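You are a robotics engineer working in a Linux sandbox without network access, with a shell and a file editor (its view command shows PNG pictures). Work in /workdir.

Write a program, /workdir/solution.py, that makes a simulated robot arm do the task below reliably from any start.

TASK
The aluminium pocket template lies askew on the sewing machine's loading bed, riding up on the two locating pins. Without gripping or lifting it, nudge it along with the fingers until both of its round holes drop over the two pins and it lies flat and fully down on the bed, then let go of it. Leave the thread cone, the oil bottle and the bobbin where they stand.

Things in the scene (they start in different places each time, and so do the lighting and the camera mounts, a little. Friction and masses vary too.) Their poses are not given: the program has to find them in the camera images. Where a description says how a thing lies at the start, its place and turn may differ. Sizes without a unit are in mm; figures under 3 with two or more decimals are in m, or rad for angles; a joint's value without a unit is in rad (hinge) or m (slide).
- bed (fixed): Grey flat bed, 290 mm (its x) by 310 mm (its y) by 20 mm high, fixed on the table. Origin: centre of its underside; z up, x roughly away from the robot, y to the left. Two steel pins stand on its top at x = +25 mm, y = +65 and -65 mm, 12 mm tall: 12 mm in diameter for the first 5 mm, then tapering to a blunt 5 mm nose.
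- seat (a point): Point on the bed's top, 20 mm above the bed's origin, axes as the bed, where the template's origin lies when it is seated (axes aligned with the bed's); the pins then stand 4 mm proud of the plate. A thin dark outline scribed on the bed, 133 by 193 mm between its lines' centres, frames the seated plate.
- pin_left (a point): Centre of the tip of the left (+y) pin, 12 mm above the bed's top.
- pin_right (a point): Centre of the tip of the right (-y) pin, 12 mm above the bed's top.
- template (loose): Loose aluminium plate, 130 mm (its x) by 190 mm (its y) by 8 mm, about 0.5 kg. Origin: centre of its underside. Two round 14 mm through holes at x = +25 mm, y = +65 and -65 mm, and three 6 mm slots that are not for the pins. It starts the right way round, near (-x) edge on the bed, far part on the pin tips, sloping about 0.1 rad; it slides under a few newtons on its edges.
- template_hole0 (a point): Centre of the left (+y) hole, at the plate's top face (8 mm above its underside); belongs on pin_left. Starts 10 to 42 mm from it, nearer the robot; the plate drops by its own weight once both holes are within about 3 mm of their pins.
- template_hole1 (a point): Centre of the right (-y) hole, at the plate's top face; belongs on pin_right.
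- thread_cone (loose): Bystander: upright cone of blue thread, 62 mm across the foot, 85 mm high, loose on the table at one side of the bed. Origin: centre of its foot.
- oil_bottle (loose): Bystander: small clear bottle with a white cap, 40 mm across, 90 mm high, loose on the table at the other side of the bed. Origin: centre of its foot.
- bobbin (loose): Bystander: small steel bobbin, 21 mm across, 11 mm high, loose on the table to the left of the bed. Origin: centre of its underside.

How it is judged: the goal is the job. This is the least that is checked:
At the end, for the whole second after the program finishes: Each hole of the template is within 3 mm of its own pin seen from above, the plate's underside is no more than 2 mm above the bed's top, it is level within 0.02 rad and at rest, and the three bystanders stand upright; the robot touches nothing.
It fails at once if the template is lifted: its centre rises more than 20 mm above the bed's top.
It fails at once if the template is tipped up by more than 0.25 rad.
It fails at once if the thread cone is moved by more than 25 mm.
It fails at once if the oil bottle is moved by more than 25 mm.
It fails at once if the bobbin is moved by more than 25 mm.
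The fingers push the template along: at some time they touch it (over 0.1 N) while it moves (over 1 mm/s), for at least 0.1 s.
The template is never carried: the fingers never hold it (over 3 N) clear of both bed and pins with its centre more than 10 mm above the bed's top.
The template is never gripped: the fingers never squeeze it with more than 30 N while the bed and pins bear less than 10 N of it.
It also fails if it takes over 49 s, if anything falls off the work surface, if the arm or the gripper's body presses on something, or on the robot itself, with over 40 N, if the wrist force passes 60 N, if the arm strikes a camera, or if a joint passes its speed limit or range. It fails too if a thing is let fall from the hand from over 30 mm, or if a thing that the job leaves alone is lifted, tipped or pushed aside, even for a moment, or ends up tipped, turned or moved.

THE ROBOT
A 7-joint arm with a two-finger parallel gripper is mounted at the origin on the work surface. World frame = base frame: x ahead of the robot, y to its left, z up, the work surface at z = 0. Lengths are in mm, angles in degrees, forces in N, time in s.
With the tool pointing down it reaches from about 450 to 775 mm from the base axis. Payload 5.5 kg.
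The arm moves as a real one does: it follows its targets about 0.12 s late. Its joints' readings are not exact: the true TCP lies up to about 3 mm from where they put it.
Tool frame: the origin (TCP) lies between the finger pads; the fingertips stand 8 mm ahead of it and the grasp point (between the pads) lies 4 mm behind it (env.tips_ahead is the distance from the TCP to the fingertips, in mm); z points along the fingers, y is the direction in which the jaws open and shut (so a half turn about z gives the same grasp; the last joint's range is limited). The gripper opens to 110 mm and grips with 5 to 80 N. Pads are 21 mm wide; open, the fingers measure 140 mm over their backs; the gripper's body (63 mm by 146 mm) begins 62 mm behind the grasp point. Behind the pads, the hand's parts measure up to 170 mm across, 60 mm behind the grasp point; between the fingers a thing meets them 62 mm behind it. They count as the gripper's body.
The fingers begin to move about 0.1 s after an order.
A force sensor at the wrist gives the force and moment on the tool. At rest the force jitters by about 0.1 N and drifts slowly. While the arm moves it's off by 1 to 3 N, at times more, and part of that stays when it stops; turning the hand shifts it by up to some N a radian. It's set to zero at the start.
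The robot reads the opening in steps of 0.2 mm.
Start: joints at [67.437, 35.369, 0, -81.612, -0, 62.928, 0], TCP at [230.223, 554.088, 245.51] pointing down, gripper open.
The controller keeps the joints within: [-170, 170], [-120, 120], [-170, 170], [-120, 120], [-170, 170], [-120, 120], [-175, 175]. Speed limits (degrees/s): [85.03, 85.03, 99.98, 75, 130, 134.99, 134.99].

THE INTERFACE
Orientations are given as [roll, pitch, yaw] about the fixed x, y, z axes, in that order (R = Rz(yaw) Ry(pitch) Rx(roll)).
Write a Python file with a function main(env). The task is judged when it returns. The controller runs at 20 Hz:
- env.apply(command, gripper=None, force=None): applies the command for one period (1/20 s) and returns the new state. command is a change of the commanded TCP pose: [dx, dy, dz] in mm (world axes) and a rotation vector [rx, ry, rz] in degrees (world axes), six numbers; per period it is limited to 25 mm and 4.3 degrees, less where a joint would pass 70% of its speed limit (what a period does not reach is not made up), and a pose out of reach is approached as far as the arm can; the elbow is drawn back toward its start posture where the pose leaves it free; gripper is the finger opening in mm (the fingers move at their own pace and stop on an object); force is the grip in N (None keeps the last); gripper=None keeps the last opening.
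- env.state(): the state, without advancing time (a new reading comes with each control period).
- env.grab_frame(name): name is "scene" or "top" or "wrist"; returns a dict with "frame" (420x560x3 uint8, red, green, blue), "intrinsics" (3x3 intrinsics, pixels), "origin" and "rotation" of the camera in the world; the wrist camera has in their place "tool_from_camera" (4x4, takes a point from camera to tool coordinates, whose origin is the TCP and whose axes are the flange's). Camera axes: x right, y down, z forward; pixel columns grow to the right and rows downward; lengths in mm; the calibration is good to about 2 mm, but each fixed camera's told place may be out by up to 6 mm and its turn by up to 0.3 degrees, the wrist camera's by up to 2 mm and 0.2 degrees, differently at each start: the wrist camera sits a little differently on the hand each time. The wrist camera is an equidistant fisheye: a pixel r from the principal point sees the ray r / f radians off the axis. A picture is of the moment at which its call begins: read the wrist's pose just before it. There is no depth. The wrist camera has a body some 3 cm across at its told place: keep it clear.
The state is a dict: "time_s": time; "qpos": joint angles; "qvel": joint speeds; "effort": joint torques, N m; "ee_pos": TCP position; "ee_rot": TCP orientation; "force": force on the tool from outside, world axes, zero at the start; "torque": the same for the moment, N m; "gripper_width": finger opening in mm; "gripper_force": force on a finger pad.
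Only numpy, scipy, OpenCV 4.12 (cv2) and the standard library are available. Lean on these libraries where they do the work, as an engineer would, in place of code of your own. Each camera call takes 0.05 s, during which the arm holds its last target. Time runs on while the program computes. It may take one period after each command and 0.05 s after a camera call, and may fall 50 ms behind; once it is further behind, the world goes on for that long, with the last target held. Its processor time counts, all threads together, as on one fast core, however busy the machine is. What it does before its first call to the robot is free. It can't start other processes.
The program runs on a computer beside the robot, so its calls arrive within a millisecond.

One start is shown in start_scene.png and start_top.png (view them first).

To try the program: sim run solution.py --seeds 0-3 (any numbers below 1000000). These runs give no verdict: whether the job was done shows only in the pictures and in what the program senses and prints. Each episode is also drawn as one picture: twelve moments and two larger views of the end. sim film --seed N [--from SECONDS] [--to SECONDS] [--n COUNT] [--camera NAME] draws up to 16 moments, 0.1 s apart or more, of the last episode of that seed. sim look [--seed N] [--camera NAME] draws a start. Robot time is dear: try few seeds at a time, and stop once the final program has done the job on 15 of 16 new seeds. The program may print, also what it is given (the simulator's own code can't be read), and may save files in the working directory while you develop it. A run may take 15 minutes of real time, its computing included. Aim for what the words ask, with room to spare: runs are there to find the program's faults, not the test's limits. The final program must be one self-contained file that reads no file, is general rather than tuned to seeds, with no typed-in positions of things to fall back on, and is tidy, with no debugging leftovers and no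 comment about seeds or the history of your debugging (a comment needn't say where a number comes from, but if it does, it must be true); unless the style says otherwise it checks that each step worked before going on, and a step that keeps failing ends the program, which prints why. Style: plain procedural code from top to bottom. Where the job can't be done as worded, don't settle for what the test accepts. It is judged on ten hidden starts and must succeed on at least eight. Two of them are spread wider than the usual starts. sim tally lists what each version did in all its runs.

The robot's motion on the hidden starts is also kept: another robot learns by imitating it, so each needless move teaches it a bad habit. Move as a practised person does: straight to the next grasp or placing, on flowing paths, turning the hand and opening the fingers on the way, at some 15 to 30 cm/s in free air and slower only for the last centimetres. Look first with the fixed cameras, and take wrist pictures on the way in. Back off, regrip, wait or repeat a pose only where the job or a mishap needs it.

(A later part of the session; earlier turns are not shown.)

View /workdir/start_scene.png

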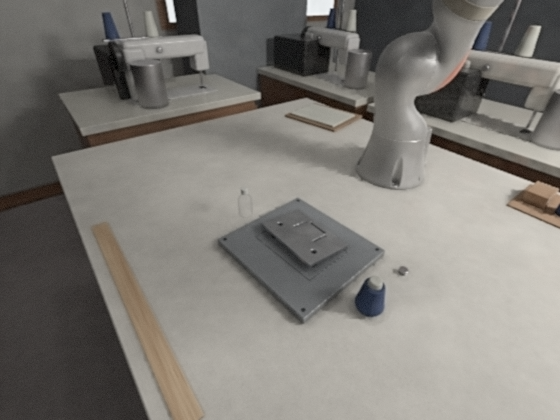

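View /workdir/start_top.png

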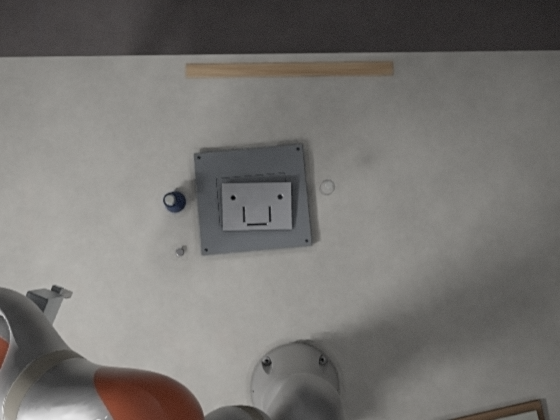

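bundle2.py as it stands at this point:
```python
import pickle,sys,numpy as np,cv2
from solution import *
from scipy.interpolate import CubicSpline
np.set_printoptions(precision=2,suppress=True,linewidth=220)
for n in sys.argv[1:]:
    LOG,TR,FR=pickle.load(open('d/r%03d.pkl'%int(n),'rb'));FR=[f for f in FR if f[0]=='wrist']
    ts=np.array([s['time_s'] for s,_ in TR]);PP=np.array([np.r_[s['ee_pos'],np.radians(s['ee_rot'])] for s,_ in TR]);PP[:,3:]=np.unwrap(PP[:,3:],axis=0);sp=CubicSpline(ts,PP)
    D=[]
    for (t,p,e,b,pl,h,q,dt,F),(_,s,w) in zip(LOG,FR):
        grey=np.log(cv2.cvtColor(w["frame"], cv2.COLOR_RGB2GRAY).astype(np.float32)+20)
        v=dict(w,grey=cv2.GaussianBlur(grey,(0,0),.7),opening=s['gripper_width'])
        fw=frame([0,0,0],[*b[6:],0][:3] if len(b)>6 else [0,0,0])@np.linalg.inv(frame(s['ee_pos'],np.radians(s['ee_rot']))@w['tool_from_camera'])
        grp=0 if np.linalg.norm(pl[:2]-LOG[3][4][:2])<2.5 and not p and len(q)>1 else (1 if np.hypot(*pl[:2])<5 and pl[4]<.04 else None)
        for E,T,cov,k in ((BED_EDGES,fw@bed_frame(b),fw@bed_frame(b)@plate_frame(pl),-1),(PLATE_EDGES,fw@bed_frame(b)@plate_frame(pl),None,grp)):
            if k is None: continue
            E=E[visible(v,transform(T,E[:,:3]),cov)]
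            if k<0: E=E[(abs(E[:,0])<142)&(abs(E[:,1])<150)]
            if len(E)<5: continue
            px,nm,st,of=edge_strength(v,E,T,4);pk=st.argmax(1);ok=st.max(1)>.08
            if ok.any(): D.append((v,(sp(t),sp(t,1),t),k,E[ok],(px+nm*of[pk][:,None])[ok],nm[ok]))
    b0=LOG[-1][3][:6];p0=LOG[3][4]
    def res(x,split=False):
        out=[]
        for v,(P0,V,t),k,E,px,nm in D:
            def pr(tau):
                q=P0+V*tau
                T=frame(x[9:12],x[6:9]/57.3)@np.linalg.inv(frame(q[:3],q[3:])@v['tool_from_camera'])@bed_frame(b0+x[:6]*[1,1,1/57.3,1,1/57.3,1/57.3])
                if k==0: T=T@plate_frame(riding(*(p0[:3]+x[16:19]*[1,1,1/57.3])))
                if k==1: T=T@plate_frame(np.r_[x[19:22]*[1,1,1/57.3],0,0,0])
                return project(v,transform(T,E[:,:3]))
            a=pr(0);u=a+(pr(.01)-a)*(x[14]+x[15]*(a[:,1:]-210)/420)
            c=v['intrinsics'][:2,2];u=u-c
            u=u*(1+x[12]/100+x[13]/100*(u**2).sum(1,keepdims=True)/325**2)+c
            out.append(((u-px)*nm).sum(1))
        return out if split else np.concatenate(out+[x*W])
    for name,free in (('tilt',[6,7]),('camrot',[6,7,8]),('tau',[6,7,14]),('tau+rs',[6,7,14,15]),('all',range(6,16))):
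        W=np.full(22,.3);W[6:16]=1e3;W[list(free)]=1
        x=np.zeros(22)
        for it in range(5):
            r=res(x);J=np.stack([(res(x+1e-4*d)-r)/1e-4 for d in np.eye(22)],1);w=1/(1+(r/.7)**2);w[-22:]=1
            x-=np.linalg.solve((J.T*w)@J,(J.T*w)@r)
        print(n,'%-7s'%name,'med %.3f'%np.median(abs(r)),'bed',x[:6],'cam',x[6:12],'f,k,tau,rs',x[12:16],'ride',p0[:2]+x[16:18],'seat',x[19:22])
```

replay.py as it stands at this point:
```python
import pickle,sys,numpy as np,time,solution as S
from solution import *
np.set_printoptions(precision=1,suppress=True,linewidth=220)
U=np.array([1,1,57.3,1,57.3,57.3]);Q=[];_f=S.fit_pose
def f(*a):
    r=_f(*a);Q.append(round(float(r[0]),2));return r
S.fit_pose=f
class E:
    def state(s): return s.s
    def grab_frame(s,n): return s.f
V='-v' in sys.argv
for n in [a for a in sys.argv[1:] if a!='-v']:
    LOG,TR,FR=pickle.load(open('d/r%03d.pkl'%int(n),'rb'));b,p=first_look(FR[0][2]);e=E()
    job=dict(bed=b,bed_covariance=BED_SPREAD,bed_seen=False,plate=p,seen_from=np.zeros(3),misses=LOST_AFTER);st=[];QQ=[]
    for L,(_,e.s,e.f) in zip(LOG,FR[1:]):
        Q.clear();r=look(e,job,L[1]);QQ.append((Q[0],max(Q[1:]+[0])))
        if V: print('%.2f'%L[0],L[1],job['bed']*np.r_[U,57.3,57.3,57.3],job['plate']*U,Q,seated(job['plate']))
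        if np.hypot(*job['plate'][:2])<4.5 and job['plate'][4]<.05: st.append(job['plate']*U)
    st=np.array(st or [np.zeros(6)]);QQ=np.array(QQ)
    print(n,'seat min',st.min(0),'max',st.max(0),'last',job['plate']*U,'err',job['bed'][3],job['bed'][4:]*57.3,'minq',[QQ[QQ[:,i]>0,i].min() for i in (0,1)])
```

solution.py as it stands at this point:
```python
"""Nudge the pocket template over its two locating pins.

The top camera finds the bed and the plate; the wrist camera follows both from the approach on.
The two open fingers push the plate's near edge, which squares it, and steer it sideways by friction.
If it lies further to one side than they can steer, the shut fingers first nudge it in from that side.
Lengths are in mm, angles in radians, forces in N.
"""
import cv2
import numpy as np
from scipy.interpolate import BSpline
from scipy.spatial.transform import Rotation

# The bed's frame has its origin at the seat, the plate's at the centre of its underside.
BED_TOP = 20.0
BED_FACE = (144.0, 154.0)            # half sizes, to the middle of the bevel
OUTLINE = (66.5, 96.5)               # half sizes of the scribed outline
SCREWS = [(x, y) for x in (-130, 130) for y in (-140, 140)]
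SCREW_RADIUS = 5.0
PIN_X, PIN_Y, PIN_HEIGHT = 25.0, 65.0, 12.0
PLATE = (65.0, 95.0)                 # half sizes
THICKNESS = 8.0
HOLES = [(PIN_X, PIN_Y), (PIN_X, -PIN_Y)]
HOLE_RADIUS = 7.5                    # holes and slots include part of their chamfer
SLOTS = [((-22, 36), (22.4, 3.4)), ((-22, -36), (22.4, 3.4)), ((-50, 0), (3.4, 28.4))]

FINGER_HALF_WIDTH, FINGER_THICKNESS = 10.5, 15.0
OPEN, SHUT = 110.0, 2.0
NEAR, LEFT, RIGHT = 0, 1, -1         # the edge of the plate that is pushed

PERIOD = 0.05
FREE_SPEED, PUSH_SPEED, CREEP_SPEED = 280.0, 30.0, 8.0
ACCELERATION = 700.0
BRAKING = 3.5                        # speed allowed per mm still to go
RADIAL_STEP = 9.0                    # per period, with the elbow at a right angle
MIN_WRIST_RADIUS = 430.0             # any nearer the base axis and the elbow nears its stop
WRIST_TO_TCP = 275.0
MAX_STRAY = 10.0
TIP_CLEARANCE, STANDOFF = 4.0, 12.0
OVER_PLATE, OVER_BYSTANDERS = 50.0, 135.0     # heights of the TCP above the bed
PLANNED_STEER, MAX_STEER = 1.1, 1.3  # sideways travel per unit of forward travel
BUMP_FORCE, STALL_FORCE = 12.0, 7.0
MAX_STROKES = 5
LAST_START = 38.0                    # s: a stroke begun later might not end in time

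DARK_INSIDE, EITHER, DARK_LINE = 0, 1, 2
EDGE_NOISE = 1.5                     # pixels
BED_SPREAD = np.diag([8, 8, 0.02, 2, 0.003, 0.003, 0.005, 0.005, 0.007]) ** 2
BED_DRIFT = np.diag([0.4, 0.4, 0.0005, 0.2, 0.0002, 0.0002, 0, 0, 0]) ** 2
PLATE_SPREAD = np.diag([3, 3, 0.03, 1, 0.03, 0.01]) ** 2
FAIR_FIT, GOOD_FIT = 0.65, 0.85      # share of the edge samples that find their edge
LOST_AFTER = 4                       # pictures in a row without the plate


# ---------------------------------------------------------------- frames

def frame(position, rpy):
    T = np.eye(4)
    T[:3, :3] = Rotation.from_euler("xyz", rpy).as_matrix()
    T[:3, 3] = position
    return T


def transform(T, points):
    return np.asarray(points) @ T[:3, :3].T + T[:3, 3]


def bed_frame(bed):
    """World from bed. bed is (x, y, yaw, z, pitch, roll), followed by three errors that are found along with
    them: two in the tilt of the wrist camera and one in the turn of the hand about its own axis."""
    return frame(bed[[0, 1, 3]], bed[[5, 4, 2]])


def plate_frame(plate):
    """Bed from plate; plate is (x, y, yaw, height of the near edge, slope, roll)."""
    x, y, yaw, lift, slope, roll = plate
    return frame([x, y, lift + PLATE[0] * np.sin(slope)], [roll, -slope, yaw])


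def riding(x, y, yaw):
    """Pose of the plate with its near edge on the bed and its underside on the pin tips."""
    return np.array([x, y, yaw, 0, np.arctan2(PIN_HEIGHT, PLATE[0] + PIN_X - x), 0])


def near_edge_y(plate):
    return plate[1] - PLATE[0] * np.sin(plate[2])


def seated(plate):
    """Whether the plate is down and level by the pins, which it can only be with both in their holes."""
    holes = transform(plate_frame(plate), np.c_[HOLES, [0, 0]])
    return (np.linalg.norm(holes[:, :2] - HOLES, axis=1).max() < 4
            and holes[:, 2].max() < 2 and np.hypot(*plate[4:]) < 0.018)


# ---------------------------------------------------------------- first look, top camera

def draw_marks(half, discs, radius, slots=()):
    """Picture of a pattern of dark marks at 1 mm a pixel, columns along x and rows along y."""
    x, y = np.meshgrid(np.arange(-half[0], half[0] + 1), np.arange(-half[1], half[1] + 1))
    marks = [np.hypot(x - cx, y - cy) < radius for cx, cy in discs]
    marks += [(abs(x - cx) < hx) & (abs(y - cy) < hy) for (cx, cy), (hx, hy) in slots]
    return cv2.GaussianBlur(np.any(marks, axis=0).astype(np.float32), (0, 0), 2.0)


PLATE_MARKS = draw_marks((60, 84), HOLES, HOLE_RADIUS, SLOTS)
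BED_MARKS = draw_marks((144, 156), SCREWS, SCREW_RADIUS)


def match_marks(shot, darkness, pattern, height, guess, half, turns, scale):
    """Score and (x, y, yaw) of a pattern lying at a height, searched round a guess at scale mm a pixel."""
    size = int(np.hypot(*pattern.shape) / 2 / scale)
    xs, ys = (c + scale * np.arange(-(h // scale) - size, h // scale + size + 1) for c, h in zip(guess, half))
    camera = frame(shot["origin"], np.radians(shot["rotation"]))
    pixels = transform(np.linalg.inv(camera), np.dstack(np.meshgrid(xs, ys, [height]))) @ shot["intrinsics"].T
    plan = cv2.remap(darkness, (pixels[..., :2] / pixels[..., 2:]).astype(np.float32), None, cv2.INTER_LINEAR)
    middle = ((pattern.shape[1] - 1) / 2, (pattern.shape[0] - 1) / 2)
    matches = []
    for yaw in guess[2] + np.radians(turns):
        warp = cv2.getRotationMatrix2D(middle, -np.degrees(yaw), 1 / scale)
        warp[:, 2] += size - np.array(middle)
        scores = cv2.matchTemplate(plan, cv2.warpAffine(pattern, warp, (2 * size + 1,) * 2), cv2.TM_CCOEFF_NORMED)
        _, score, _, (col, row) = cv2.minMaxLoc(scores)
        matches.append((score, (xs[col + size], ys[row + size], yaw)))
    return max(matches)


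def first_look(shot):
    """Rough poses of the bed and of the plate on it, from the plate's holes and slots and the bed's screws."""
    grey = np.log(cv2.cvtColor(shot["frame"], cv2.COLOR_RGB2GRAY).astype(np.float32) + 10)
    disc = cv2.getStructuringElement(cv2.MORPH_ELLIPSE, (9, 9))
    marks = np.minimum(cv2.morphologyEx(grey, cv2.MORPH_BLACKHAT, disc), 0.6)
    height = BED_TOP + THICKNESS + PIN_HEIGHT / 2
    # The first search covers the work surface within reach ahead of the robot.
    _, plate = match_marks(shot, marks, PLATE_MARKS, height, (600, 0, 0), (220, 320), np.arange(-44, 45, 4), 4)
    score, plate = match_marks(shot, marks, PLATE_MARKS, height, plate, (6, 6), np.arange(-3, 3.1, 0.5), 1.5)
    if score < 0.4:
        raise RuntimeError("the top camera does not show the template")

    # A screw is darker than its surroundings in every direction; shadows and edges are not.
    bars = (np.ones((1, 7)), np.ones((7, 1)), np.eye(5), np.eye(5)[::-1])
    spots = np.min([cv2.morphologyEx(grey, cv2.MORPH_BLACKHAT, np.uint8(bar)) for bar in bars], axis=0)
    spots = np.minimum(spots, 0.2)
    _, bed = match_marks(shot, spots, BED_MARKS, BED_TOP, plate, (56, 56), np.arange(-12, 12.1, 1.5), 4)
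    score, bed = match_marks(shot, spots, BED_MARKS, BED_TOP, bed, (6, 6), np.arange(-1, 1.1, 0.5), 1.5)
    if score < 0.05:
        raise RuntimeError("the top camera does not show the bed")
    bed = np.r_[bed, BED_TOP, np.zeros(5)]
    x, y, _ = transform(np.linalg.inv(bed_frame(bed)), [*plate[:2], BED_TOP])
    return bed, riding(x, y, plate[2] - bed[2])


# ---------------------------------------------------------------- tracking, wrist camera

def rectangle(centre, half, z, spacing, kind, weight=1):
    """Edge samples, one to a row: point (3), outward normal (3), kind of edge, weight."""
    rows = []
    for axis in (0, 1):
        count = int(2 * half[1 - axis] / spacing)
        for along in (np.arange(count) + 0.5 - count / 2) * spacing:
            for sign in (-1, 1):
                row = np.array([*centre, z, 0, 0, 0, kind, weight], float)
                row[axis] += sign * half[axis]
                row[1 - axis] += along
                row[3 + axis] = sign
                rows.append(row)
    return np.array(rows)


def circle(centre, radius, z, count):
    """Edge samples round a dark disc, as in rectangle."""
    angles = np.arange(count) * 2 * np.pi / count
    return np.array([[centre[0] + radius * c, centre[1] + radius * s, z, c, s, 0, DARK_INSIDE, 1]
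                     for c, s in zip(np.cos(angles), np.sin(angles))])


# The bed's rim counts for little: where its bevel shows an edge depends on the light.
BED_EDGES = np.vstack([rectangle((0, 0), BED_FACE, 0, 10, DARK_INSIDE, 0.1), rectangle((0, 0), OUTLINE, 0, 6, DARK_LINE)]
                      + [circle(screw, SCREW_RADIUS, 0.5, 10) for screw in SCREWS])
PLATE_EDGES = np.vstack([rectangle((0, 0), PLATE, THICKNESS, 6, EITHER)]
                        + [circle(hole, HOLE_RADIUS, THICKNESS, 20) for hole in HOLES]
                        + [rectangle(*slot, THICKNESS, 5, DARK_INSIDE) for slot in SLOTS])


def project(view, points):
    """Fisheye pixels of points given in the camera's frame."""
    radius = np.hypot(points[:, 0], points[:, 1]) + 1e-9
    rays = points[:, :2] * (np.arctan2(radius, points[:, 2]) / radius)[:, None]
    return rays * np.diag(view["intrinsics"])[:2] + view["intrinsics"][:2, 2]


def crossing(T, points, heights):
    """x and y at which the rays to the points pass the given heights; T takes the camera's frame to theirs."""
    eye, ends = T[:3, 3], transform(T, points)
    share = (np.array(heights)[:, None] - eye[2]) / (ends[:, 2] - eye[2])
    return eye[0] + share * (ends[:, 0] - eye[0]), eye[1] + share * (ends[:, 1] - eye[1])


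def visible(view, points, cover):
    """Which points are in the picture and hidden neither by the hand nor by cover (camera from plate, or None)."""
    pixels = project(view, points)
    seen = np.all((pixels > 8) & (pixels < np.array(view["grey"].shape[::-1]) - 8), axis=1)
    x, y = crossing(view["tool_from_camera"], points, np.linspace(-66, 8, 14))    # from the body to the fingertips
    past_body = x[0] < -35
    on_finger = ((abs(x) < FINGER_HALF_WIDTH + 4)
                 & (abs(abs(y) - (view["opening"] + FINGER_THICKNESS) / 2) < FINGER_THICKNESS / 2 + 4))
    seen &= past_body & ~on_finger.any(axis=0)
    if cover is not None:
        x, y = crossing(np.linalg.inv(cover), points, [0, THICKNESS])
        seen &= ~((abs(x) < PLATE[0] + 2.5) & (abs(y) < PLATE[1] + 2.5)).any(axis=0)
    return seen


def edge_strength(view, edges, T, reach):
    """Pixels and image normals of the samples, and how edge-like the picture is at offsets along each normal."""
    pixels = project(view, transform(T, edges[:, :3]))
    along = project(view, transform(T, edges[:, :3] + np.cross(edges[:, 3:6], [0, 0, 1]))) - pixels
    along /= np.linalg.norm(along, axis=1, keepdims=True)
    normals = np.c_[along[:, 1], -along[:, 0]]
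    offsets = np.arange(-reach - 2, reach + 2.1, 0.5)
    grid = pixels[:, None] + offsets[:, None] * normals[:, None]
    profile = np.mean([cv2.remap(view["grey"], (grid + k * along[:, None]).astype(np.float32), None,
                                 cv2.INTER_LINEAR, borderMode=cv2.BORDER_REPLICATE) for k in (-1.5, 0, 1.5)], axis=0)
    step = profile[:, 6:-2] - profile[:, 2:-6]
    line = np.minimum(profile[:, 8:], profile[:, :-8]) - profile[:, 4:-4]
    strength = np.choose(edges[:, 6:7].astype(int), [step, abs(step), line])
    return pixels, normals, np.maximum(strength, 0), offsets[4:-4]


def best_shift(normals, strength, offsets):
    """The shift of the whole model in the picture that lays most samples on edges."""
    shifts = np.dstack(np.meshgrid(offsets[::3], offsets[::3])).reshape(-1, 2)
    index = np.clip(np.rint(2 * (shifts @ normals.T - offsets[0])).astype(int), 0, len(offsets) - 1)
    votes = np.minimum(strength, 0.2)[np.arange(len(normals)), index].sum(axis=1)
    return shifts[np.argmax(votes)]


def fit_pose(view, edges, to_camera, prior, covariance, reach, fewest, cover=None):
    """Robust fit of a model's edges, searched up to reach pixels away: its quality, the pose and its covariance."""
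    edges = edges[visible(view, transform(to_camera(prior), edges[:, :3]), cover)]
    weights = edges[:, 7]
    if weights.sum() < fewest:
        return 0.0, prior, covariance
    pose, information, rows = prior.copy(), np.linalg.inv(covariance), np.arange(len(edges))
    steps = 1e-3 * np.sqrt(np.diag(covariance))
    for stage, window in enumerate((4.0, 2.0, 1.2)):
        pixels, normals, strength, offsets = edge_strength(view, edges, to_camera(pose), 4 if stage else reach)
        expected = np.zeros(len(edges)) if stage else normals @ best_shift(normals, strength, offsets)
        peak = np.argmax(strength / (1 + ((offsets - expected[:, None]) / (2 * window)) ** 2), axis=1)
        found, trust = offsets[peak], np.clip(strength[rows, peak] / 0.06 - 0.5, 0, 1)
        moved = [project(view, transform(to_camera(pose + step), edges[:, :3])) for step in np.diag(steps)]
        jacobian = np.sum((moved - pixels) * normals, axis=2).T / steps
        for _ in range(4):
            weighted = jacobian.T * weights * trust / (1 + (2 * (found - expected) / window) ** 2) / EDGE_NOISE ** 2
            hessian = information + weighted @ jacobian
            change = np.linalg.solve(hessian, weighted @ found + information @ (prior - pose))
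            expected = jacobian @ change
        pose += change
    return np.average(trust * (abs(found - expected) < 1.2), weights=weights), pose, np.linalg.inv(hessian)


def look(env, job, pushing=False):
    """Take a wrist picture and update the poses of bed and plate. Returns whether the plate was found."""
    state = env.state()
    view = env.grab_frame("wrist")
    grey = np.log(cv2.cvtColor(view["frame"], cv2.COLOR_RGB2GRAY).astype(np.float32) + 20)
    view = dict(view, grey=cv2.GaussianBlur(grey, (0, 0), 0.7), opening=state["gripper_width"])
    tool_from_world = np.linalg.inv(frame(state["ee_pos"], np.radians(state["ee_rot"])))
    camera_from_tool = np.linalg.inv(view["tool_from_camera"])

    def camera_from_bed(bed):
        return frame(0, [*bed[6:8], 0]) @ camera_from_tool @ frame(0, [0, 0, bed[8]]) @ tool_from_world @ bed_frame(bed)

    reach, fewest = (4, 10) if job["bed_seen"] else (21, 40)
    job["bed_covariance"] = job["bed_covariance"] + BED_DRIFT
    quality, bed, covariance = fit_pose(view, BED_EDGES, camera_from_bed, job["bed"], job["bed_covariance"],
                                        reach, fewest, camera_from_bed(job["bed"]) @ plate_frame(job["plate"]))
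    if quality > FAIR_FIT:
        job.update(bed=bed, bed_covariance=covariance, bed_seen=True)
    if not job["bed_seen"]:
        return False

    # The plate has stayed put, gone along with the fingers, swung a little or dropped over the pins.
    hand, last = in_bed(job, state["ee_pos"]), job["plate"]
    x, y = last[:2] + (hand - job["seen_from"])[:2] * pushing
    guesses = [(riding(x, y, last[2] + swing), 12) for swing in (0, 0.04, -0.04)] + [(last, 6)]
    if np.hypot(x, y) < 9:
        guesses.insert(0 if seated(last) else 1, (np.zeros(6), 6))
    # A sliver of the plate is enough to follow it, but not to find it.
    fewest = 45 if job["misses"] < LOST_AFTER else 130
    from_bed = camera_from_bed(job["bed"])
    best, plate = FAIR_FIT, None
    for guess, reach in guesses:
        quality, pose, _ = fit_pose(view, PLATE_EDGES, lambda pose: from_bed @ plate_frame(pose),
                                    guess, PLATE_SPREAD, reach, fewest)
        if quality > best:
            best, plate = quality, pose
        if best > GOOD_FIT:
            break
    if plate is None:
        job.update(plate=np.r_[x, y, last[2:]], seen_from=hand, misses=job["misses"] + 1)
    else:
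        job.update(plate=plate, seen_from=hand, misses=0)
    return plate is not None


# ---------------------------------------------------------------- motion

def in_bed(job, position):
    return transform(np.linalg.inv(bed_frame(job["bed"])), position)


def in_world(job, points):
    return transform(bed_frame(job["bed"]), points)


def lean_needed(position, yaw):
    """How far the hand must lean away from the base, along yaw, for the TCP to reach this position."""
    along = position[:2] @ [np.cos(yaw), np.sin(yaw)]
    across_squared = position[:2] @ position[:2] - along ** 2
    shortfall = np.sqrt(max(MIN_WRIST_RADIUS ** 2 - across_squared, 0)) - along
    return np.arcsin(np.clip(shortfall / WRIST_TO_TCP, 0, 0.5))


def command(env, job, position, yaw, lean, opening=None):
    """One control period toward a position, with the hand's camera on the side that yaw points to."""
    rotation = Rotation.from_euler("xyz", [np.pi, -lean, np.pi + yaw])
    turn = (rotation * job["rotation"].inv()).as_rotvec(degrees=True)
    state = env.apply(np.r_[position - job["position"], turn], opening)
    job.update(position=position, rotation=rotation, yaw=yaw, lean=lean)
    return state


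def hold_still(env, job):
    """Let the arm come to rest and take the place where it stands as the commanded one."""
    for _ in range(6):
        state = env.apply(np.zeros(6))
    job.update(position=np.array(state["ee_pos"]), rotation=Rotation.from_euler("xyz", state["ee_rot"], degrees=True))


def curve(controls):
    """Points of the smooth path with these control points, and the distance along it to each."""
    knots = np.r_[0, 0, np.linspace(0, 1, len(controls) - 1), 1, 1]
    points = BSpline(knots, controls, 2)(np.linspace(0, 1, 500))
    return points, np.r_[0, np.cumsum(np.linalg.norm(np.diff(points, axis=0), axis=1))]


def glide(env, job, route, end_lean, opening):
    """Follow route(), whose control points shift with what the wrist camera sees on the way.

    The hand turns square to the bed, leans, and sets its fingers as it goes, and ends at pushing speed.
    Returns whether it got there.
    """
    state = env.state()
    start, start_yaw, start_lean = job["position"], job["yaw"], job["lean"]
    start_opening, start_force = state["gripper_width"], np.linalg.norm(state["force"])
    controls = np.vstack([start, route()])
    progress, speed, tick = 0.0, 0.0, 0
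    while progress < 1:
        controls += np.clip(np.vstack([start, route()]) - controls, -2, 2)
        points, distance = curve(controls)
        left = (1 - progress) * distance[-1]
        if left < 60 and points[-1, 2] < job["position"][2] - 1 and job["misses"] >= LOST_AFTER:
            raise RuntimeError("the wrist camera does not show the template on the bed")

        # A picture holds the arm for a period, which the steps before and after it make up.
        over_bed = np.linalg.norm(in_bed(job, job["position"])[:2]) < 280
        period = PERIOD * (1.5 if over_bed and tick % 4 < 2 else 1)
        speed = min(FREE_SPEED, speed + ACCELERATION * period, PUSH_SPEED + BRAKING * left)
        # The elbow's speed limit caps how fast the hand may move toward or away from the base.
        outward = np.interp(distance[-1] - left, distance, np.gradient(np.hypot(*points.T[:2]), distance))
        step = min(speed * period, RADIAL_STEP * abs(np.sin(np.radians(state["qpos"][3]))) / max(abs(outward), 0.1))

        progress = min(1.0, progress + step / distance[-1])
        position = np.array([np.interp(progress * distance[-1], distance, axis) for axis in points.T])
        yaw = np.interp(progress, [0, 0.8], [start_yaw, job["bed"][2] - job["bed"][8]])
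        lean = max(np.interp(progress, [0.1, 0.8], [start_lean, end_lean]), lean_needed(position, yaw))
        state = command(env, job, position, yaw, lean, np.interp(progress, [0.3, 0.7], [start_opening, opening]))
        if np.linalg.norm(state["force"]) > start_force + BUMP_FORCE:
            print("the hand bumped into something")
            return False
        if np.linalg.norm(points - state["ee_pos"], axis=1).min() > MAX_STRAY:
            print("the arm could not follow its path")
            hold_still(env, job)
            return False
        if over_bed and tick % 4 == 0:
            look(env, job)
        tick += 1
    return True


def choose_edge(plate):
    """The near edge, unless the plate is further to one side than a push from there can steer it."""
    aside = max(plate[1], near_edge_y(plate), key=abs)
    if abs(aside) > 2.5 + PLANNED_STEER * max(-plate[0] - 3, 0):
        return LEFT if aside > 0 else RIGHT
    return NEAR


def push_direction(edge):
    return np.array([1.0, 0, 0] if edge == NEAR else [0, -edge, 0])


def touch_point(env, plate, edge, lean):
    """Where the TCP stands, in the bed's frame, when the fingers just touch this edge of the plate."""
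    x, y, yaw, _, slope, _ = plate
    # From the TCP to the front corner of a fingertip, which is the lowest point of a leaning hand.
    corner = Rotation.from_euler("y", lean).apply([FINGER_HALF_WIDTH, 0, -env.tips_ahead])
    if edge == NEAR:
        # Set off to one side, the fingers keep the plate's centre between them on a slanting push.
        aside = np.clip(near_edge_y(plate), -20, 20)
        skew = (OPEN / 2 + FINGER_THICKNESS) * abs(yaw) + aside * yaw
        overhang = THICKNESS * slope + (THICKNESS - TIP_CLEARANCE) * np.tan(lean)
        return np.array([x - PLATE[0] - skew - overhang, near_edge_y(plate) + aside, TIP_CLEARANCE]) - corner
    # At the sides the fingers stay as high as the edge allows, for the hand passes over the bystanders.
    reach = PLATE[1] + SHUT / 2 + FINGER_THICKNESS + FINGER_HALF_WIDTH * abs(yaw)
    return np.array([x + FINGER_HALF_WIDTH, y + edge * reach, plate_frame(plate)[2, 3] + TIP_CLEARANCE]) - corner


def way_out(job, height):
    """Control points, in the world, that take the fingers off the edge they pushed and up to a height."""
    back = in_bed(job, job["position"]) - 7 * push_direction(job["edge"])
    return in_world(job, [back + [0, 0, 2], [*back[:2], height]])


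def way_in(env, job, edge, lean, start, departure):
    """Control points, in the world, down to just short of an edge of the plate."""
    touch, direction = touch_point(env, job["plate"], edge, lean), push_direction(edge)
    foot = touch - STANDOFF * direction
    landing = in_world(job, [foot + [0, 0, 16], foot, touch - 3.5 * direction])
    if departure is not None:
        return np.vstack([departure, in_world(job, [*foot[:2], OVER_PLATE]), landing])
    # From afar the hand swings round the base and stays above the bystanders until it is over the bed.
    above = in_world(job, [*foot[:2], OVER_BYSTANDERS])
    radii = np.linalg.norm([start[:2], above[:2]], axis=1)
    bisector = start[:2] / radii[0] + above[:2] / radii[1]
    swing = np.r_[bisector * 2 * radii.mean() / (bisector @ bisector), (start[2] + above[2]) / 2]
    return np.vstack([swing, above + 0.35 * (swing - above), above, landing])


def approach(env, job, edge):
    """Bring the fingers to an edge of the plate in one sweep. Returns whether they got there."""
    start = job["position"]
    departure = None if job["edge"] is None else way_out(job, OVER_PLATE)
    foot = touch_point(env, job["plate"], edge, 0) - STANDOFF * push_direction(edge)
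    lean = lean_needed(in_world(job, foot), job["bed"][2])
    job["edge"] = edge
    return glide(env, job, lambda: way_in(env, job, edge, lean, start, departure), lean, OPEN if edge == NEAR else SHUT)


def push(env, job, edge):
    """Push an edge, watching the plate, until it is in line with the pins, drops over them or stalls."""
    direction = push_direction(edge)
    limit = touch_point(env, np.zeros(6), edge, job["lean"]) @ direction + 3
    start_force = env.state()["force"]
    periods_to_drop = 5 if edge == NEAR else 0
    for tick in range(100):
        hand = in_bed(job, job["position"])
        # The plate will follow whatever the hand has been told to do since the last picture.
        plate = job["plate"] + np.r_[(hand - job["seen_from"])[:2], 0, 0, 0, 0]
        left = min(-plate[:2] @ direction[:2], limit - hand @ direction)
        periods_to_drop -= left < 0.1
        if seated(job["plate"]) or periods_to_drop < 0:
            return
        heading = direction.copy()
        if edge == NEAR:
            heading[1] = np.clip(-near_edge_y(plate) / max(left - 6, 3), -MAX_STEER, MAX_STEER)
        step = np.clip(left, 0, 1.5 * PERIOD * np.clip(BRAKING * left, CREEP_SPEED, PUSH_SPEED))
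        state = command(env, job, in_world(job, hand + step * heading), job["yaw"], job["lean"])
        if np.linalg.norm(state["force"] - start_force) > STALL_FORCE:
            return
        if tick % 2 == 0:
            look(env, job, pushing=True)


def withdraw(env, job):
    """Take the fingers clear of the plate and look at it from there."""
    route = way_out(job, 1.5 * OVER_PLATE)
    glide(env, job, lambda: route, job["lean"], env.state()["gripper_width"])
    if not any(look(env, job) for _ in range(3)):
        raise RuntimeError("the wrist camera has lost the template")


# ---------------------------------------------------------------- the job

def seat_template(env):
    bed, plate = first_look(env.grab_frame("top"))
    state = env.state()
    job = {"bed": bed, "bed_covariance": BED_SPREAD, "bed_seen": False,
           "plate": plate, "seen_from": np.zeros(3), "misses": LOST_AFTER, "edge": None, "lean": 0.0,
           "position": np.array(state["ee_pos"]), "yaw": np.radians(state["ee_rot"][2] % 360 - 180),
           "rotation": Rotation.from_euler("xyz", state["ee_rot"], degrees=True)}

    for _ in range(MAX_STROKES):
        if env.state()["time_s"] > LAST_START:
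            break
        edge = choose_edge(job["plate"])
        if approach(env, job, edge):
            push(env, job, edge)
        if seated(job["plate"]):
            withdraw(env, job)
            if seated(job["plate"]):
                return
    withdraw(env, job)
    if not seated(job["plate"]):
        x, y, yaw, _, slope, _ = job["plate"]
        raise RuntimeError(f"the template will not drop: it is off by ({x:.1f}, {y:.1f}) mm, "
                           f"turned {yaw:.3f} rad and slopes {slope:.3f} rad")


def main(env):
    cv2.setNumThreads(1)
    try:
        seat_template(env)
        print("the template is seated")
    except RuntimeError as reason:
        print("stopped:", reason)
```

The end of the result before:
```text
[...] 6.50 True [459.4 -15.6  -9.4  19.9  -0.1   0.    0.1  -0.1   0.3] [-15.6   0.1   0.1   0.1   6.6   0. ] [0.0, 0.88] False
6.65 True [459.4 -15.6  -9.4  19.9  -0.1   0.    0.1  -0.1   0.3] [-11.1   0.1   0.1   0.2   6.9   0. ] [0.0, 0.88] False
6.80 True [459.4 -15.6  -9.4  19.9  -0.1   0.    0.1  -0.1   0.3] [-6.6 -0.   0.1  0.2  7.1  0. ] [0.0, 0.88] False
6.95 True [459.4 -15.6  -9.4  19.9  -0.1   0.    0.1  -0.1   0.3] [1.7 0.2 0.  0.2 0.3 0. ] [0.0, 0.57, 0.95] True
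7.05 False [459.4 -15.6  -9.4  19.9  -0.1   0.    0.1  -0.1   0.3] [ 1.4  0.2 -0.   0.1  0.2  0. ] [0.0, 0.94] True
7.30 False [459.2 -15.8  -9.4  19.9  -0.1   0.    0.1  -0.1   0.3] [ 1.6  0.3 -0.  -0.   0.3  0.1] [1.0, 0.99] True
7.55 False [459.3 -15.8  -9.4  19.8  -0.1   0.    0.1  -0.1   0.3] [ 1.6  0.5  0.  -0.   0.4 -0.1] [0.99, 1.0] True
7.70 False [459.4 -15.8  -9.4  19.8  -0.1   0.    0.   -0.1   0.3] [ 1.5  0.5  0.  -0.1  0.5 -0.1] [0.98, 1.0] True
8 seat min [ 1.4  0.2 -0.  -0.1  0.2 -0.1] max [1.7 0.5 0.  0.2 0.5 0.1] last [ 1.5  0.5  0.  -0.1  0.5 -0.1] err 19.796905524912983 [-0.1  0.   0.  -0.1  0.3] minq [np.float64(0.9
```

```bash
cd /workdir; python3 - <<'E'
s=open('bundle2.py').read()
s=s.replace("(('tilt',[6,7]),('camrot',[6,7,8]),('tau',[6,7,14]),('tau+rs',[6,7,14,15]),('all',range(6,16)))","(('camrot',[6,7,8]),('tau',[6,7,8,14]),('tau+rs',[6,7,8,14,15]))").replace("LOG[-1][3][:6];","LOG[-1][3][:6].copy();").replace("[*b[6:],0][:3]","[*b[6:8],0]")
s=s.replace("    b0=LOG","    D=[d for d in D if d[1][2]<8]\n    b0=LOG")
open('bundle2.py','w').write(s)
E
python3 bundle2.py 3 5 8 1
```

```text
3 camrot  med 0.533 bed [-1.48  0.66  0.68 -0.61  0.23  0.08] cam [-0.02 -0.43  0.55  0.    0.    0.  ] f,k,tau,rs [ 0. -0. -0.  0.] ride [-20.14  21.58] seat [1.55 0.67 0.07]
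3 tau     med 0.421 bed [-2.12  0.95  0.58 -0.49  0.52  0.03] cam [ 0.19 -0.44  0.32  0.   -0.   -0.  ] f,k,tau,rs [ 0.   -0.   -0.96 -0.  ] ride [-20.59  21.27] seat [ 1.68  0.23 -0.05]
3 tau+rs  med 0.411 bed [-2.14  0.94  0.6  -0.5   0.53  0.04] cam [ 0.2  -0.45  0.35  0.   -0.   -0.  ] f,k,tau,rs [ 0.   -0.   -1.14 -1.01] ride [-20.64  21.26] seat [ 1.67  0.25 -0.04]
5 camrot  med 0.453 bed [ 1.37  0.93  0.59  0.27 -0.27  0.04] cam [ 0.18 -0.13  0.49  0.   -0.   -0.  ] f,k,tau,rs [-0. -0. -0.  0.] ride [-20.48  18.32] seat [1.34 0.47 0.02]
5 tau     med 0.355 bed [ 1.06  0.53  0.48  0.27  0.01 -0.14] cam [ 0.35 -0.25  0.33  0.   -0.   -0.  ] f,k,tau,rs [ 0.    0.   -0.38  0.  ] ride [-20.67  18.33] seat [1.34 0.35 0.03]
5 tau+rs  med 0.345 bed [ 1.26  0.71  0.53  0.29  0.01 -0.11] cam [ 0.31 -0.22  0.37  0.   -0.   -0.  ] f,k,tau,rs [ 0.    0.   -0.28  0.43] ride [-20.73  18.32] seat [1.19 0.31 0.02]
8 camrot  med 0.279 bed [ 0.06  0.45  0.28  0.77 -0.12  0.03] cam [ 0.04 -0.26  0.26 -0.    0.    0.  ] f,k,tau,rs [-0. -0. -0.  0.] ride [-26.06  16.74] seat [ 1.34 -0.07 -0.  ]
8 tau     med 0.282 bed [ 0.03  0.46  0.27  0.77 -0.1   0.02] cam [ 0.05 -0.26  0.25  0.   -0.    0.  ] f,k,tau,rs [-0.   -0.   -0.03  0.  ] ride [-26.09  16.73] seat [ 1.35 -0.08 -0.  ]
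8 tau+rs  med 0.283 bed [ 0.03  0.46  0.27  0.77 -0.1   0.02] cam [ 0.05 -0.26  0.25  0.   -0.    0.  ] f,k,tau,rs [-0.   -0.   -0.02  0.01] ride [-26.09  16.73] seat [ 1.35 -0.08 -0.  ]
1 camrot  med 0.357 bed [-0.34 -0.6   0.33 -0.51  0.34  0.04] cam [ 0.34 -0.23  0.39 -0.    0.    0.  ] f,k,tau,rs [-0. -0. -0.  0.] ride [-21.5   21.55] seat [ 1.34 -0.12  0.02]
1 tau     med 0.358 bed [-0.38 -0.62  0.32 -0.51  0.36  0.03] cam [ 0.35 -0.23  0.38 -0.    0.    0.  ] f,k,tau,rs [-0.   -0.   -0.02 -0.  ] ride [-21.52  21.56] seat [ 1.36 -0.11  0.02]
1 tau+rs  med 0.358 bed [-0.4  -0.62  0.32 -0.51  0.36  0.03] cam [ 0.35 -0.23  0.38 -0.    0.    0.  ] f,k,tau,rs [-0.   -0.   -0.04 -0.05] ride [-21.51  21.56] seat [ 1.37 -0.11  0.02]
```

```bash
cd /workdir; python3 - <<'E'
s=open('solution.py').read()
def R(a,b):
    global s
    assert s.count(a)==1,a
    s=s.replace(a,b)
R("0.005, 0.005, 0.007]","0.005, 0.005, 0.007, 0.01]");R("0.0002, 0, 0, 0]","0.0002, 0, 0, 0, 0]")
R("[3, 3, 0.03, 1, 0.03, 0.01]","[3, 3, 0.03, 0.6, 0.03, 0.01]")
R('''followed by three errors that are found along with
    them: two in the tilt of the wrist camera and one in the turn of the hand about its own axis."""''','''followed by four errors that are found along with them:
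    two in the wrist camera's tilt, one in the hand's turn about its own axis, and the pictures' delay in s."""''')
R("np.zeros(5)]","np.zeros(6)]")
R('''    tool_from_world = np.linalg.inv(frame(state["ee_pos"], np.radians(state["ee_rot"])))
''','''    tool_from_world = np.linalg.inv(tool_frame(state))
    before, job["before"] = job["before"], state
    recent_motion = tool_from_world @ tool_frame(before)
    elapsed = max(state["time_s"] - before["time_s"], PERIOD)
    velocity = -recent_motion[:3, 3] / elapsed
    spin = -Rotation.from_matrix(recent_motion[:3, :3]).as_rotvec() / elapsed
''')
R('''        return frame(0, [*bed[6:8], 0]) @ camera_from_tool @ frame(0, [0, 0, bed[8]]) @ tool_from_world @ bed_frame(bed)
''','''        hand_error = frame(velocity * bed[9], spin * bed[9] + [0, 0, bed[8]])
        return frame(0, [*bed[6:8], 0]) @ camera_from_tool @ hand_error @ tool_from_world @ bed_frame(bed)
''')
R('''def bed_frame(bed):''','''def tool_frame(state):
    return frame(state["ee_pos"], np.radians(state["ee_rot"]))


def bed_frame(bed):''')
R('''    state = env.apply(np.r_[position''','''    job["before"] = env.state()
    state = env.apply(np.r_[position''')
R('"edge": None, "lean": 0.0,','"edge": None, "lean": 0.0, "before": state,')
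R('''    radii = np.linalg.norm([start[:2], above[:2]], axis=1)
    bisector = start[:2] / radii[0] + above[:2] / radii[1]
    swing = np.r_[bisector * 2 * radii.mean() / (bisector @ bisector), (start[2] + above[2]) / 2]
''','''    swing = (start + above) / 2
    swing[:2] *= max(1, SWING_RADIUS / np.hypot(*swing[:2]))
''')
R("WRIST_TO_TCP = 275.0\n","WRIST_TO_TCP = 275.0\nSWING_RADIUS = 530.0\n")
R("RADIAL_STEP = 9.0                    # per period, with the elbow at a right angle\n","RADIAL_STEP = 9.0                    # most per period, with the elbow at a right angle\nSWING_STEP, TURN_STEP = 0.042, 0.06  # most per period, round the base and about the hand's axis\n")
R('''        # The elbow's speed limit caps how fast the hand may move toward or away from the base.
        outward = np.interp(distance[-1] - left, distance, np.gradient(np.hypot(*points.T[:2]), distance))
        step = min(speed * period, RADIAL_STEP * abs(np.sin(np.radians(state["qpos"][3]))) / max(abs(outward), 0.1))
''','''        # What the controller cuts from a step is not made up, so the steps stay within the joints' limits.
        end_yaw = job["bed"][2] - job["bed"][8]
        outward = np.interp(distance[-1] - left, distance, np.gradient(np.hypot(*points.T[:2]), distance))
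        step = min(speed * period,
                   RADIAL_STEP * abs(np.sin(np.radians(state["qpos"][3]))) / max(abs(outward), 0.1),
                   SWING_STEP * np.hypot(*job["position"][:2]),
                   TURN_STEP * 0.8 * distance[-1] / max(abs(end_yaw - start_yaw), 0.01))
''')
R('[start_yaw, job["bed"][2] - job["bed"][8]]','[start_yaw, end_yaw]')
R('''    if not any(look(env, job) for _ in range(3)):
        raise''','''    for _ in range(3):
        if look(env, job) and seated(job["plate"]):
            return True
    if job["misses"] > 0:
        raise''')
R('''has lost the template")
''','''has lost the template")
    return False
''')
R('"""Take the fingers clear of the plate and look at it from there."""','"""Take the fingers clear of the plate. Returns whether it is seen to be seated from there."""')
R('''        if seated(job["plate"]):
            withdraw(env, job)
            if seated(job["plate"]):
                return
    withdraw(env, job)
    if not seated(job["plate"]):
''','''        if seated(job["plate"]) and withdraw(env, job):
            return
    if not withdraw(env, job):
''')
open('solution.py','w').write(s)
s=open('replay.py').read()
s=s.replace("        Q.clear();r=look","        job['before']=max([FR[0][1]]+[x for x,_ in TR if x['time_s']<e.s['time_s']-.01]+[f[1] for f in FR if f[1]['time_s']<e.s['time_s']-.01 and f[1]['time_s']>e.s['time_s']-.06],key=lambda x:x['time_s'])\n        Q.clear();r=look").replace("57.3,57.3,57.3]","57.3,57.3,57.3,1e3]").replace("job['bed'][4:]*57.3","job['bed'][4:9]*57.3,'%.1fms'%(job['bed'][9]*1e3)").replace("[QQ[QQ[:,i]>0,i].min() for","[float(QQ[QQ[:,i]>0,i].min()) for").replace("job['bed'][3],","'%.1f'%job['bed'][3],")
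open('replay.py','w').write(s)
s=open('harness.txt').read()
s=s.replace("        pickle.dump((LOG","""        for _ in range(5): st=env.apply(np.zeros(6))
        print('drift',np.round(st['ee_pos']-FR[0][1]['ee_pos']-sum(c[:3] for _,c in TR),2),'z %.1f'%LOG[-1][3][3],'tau %.0f'%(LOG[-1][3][9]*1e3),'maxcpu %.0f'%(1e3*max(l[7] for l in LOG)))
        pickle.dump((LOG""")
open('harness.txt','w').write(s)
E
python3 replay.py 1 2 3 5 6 7 8; python3 replay.py -v 3 | head -22 | cut -c1-170
```

```text
1 seat min [ 1.5  0.2 -0.  -0.1 -0.1 -0.1] max [ 1.7  0.3  0.1  0.1  0.3 -0. ] last [ 1.7  0.2  0.1 -0.1  0.3 -0.1] err 20.1 [-0.1 -0.   0.2 -0.   0.3] -0.1ms minq [0.51, 0.9]
2 seat min [ 1.2  0.2 -0.1 -0.5  0.2 -0.2] max [ 1.4  0.6  0.  -0.   0.7  0. ] last [ 1.4  0.6  0.  -0.   0.2 -0.1] err 20.3 [-0.1 -0.1  0.2  0.1  0.4] 0.4ms minq [0.47, 0.97]
3 seat min [ 0.7  0.2  0.  -0.3  0.  -0.1] max [1.3 0.7 0.2 0.8 1.1 0.3] last [ 1.2  0.5  0.1  0.2  0.4 -0.1] err 20.7 [-0.1 -0.1  0.1 -0.2  0.5] 7.5ms minq [0.48, 0.8]
5 seat min [ 1.5  0.8 -0.1 -0.3  0.3 -0. ] max [1.7 0.9 0.1 0.1 1.  0. ] last [1.6 0.9 0.1 0.1 0.4 0. ] err 20.6 [-0.1 -0.   0.2 -0.1  0.3] 3.2ms minq [0.12, 0.9]
6 seat min [ 1.5  0.7 -0.  -0.2  0.2 -0.1] max [ 1.6  0.9  0.   0.2  0.6 -0.1] last [ 1.6  0.9  0.   0.2  0.3 -0.1] err 20.3 [-0.1  0.   0.2 -0.1  0.2] -0.3ms minq [0.55, 0.97]
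7 seat min [ 1.  -0.  -0.1 -0.1  0.  -0. ] max [1.7 0.4 0.  0.1 0.4 0. ] last [ 1.7  0.4  0.  -0.   0.3 -0. ] err 20.3 [-0.   0.1  0.1 -0.1  0.4] 0.1ms minq [0.96, 0.89]
8 seat min [ 1.4  0.2 -0.  -0.1  0.2 -0.1] max [1.7 0.4 0.  0.1 0.5 0.1] last [ 1.5  0.4  0.  -0.1  0.5 -0.1] err 19.8 [-0.1  0.   0.  -0.1  0.3] 0.1ms minq [0.9, 0.78]
1.30 False [528.5  94.3  -6.7  20.5  -0.    0.   -0.    0.1   0.1   6.2] [-20.8  20.7   1.4  -0.    4.9  -0.2] [0.79, 0.99] False
1.55 False [528.5  94.3  -6.7  20.5  -0.    0.   -0.    0.1   0.1   6.2] [-20.1  21.5   1.3   0.1   5.4  -0.5] [0.62, 0.95] False
1.80 False [531.1  93.7  -6.3  21.   -0.   -0.    0.1  -0.1   0.5   6.2] [-20.8  22.4   1.5  -0.    5.3  -0.4] [0.75, 0.95] False
2.05 False [531.4  93.1  -6.2  20.9  -0.   -0.    0.1  -0.1   0.6   5.8] [-20.5  21.7   1.7   0.2   8.4  -0.7] [0.69, 0.79, 0.77, 0.77, 0.8] False
2.30 False [531.4  93.1  -6.2  20.9  -0.   -0.    0.1  -0.1   0.6   5.8] [-20.4  20.8   1.6   0.1   6.7   0. ] [0.5, 0.95] False
2.55 False [531.8  93.   -6.2  20.7  -0.   -0.    0.1  -0.1   0.6   5.9] [-21.   20.8   1.6  -0.    6.4  -0.1] [0.95, 0.96] False
2.80 True [531.7  92.5  -6.2  20.8  -0.1  -0.    0.1  -0.2   0.5   6.3] [-20.8  21.2   1.9   0.3   6.1  -0.2] [0.99, 0.6, 0.98] False
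2.95 True [531.6  92.2  -6.2  20.8  -0.1  -0.    0.1  -0.2   0.5   6.4] [-21.   21.2   1.7   0.1   6.5  -0.1] [0.99, 0.99] False
3.10 True [531.6  92.1  -6.2  20.8  -0.1  -0.    0.1  -0.2   0.5   6.3] [-19.1  18.5   0.6   0.2   6.4   0.1] [0.99, 0.98] False
3.25 True [531.6  92.   -6.2  20.7  -0.1  -0.    0.1  -0.2   0.5   6.2] [-15.9  13.8  -0.3   0.    6.7   0.1] [0.86, 0.98] False
3.40 True [531.6  92.   -6.2  20.7  -0.1  -0.    0.1  -0.2   0.5   6.2] [-11.5   7.9  -0.3   0.1   7.    0.1] [0.48, 0.97] False
3.55 True [531.6  92.   -6.2  20.7  -0.1  -0.    0.1  -0.2   0.5   6.2] [-7.7  3.  -0.4  0.1  7.2  0.1] [0.0, 1.0] False
3.70 True [531.6  92.   -6.2  20.7  -0.1  -0.    0.1  -0.2   0.5   6.2] [-5.4  1.1 -0.4  0.2  7.   0. ] [0.0, 0.99] False
3.85 True [531.6  92.   -6.2  20.7  -0.1  -0.    0.1  -0.2   0.5   6.2] [ 1.2  0.6  0.1 -0.2  0.6  0.1] [0.0, 0.96] True
4.00 True [531.6  92.   -6.2  20.7  -0.1  -0.    0.1  -0.2   0.5   6.2] [ 1.1  0.7  0.1 -0.   0.2  0.1] [0.0, 0.99] True
4.15 True [531.6  92.   -6.2  20.7  -0.1  -0.    0.1  -0.2   0.5   6.2] [ 1.1  0.7  0.1 -0.   0.2  0.1] [0.0, 0.99] True
4.25 False [531.6  92.   -6.2  20.7  -0.1  -0.    0.1  -0.2   0.5   6.2] [1.1 0.6 0.1 0.1 0.2 0.1] [0.0, 0.99] True
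4.50 False [531.6  92.   -6.2  20.7  -0.1  -0.    0.1  -0.2   0.5   6.2] [0.9 0.7 0.1 0.7 0.8 0.1] [0.0, 0.92] False
4.75 False [531.6  92.2  -6.2  20.7  -0.1  -0.    0.1  -0.2   0.5   6.2] [ 1.2  0.6  0.1 -0.1  1.1 -0.1] [0.91, 0.99] False
4.90 False [531.7  92.3  -6.2  20.8  -0.1  -0.    0.1  -0.2   0.5   6.3] [ 1.1  0.5  0.1 -0.3  1.  -0. ] [0.9, 1.0] True
5.00 False [531.8  92.3  -6.2  20.8  -0.1  -0.    0.1  -0.2   0.5   6.3] [ 1.   0.5  0.1 -0.1  0.2 -0.1] [0.91, 1.0] True
5.25 False [531.9  92.3  -6.2  20.7  -0.1  -0.    0.1  -0.2   0.5   6.5] [ 1.2  0.2  0.  -0.1  0.   0.2] [0.9, 0.99] True
```

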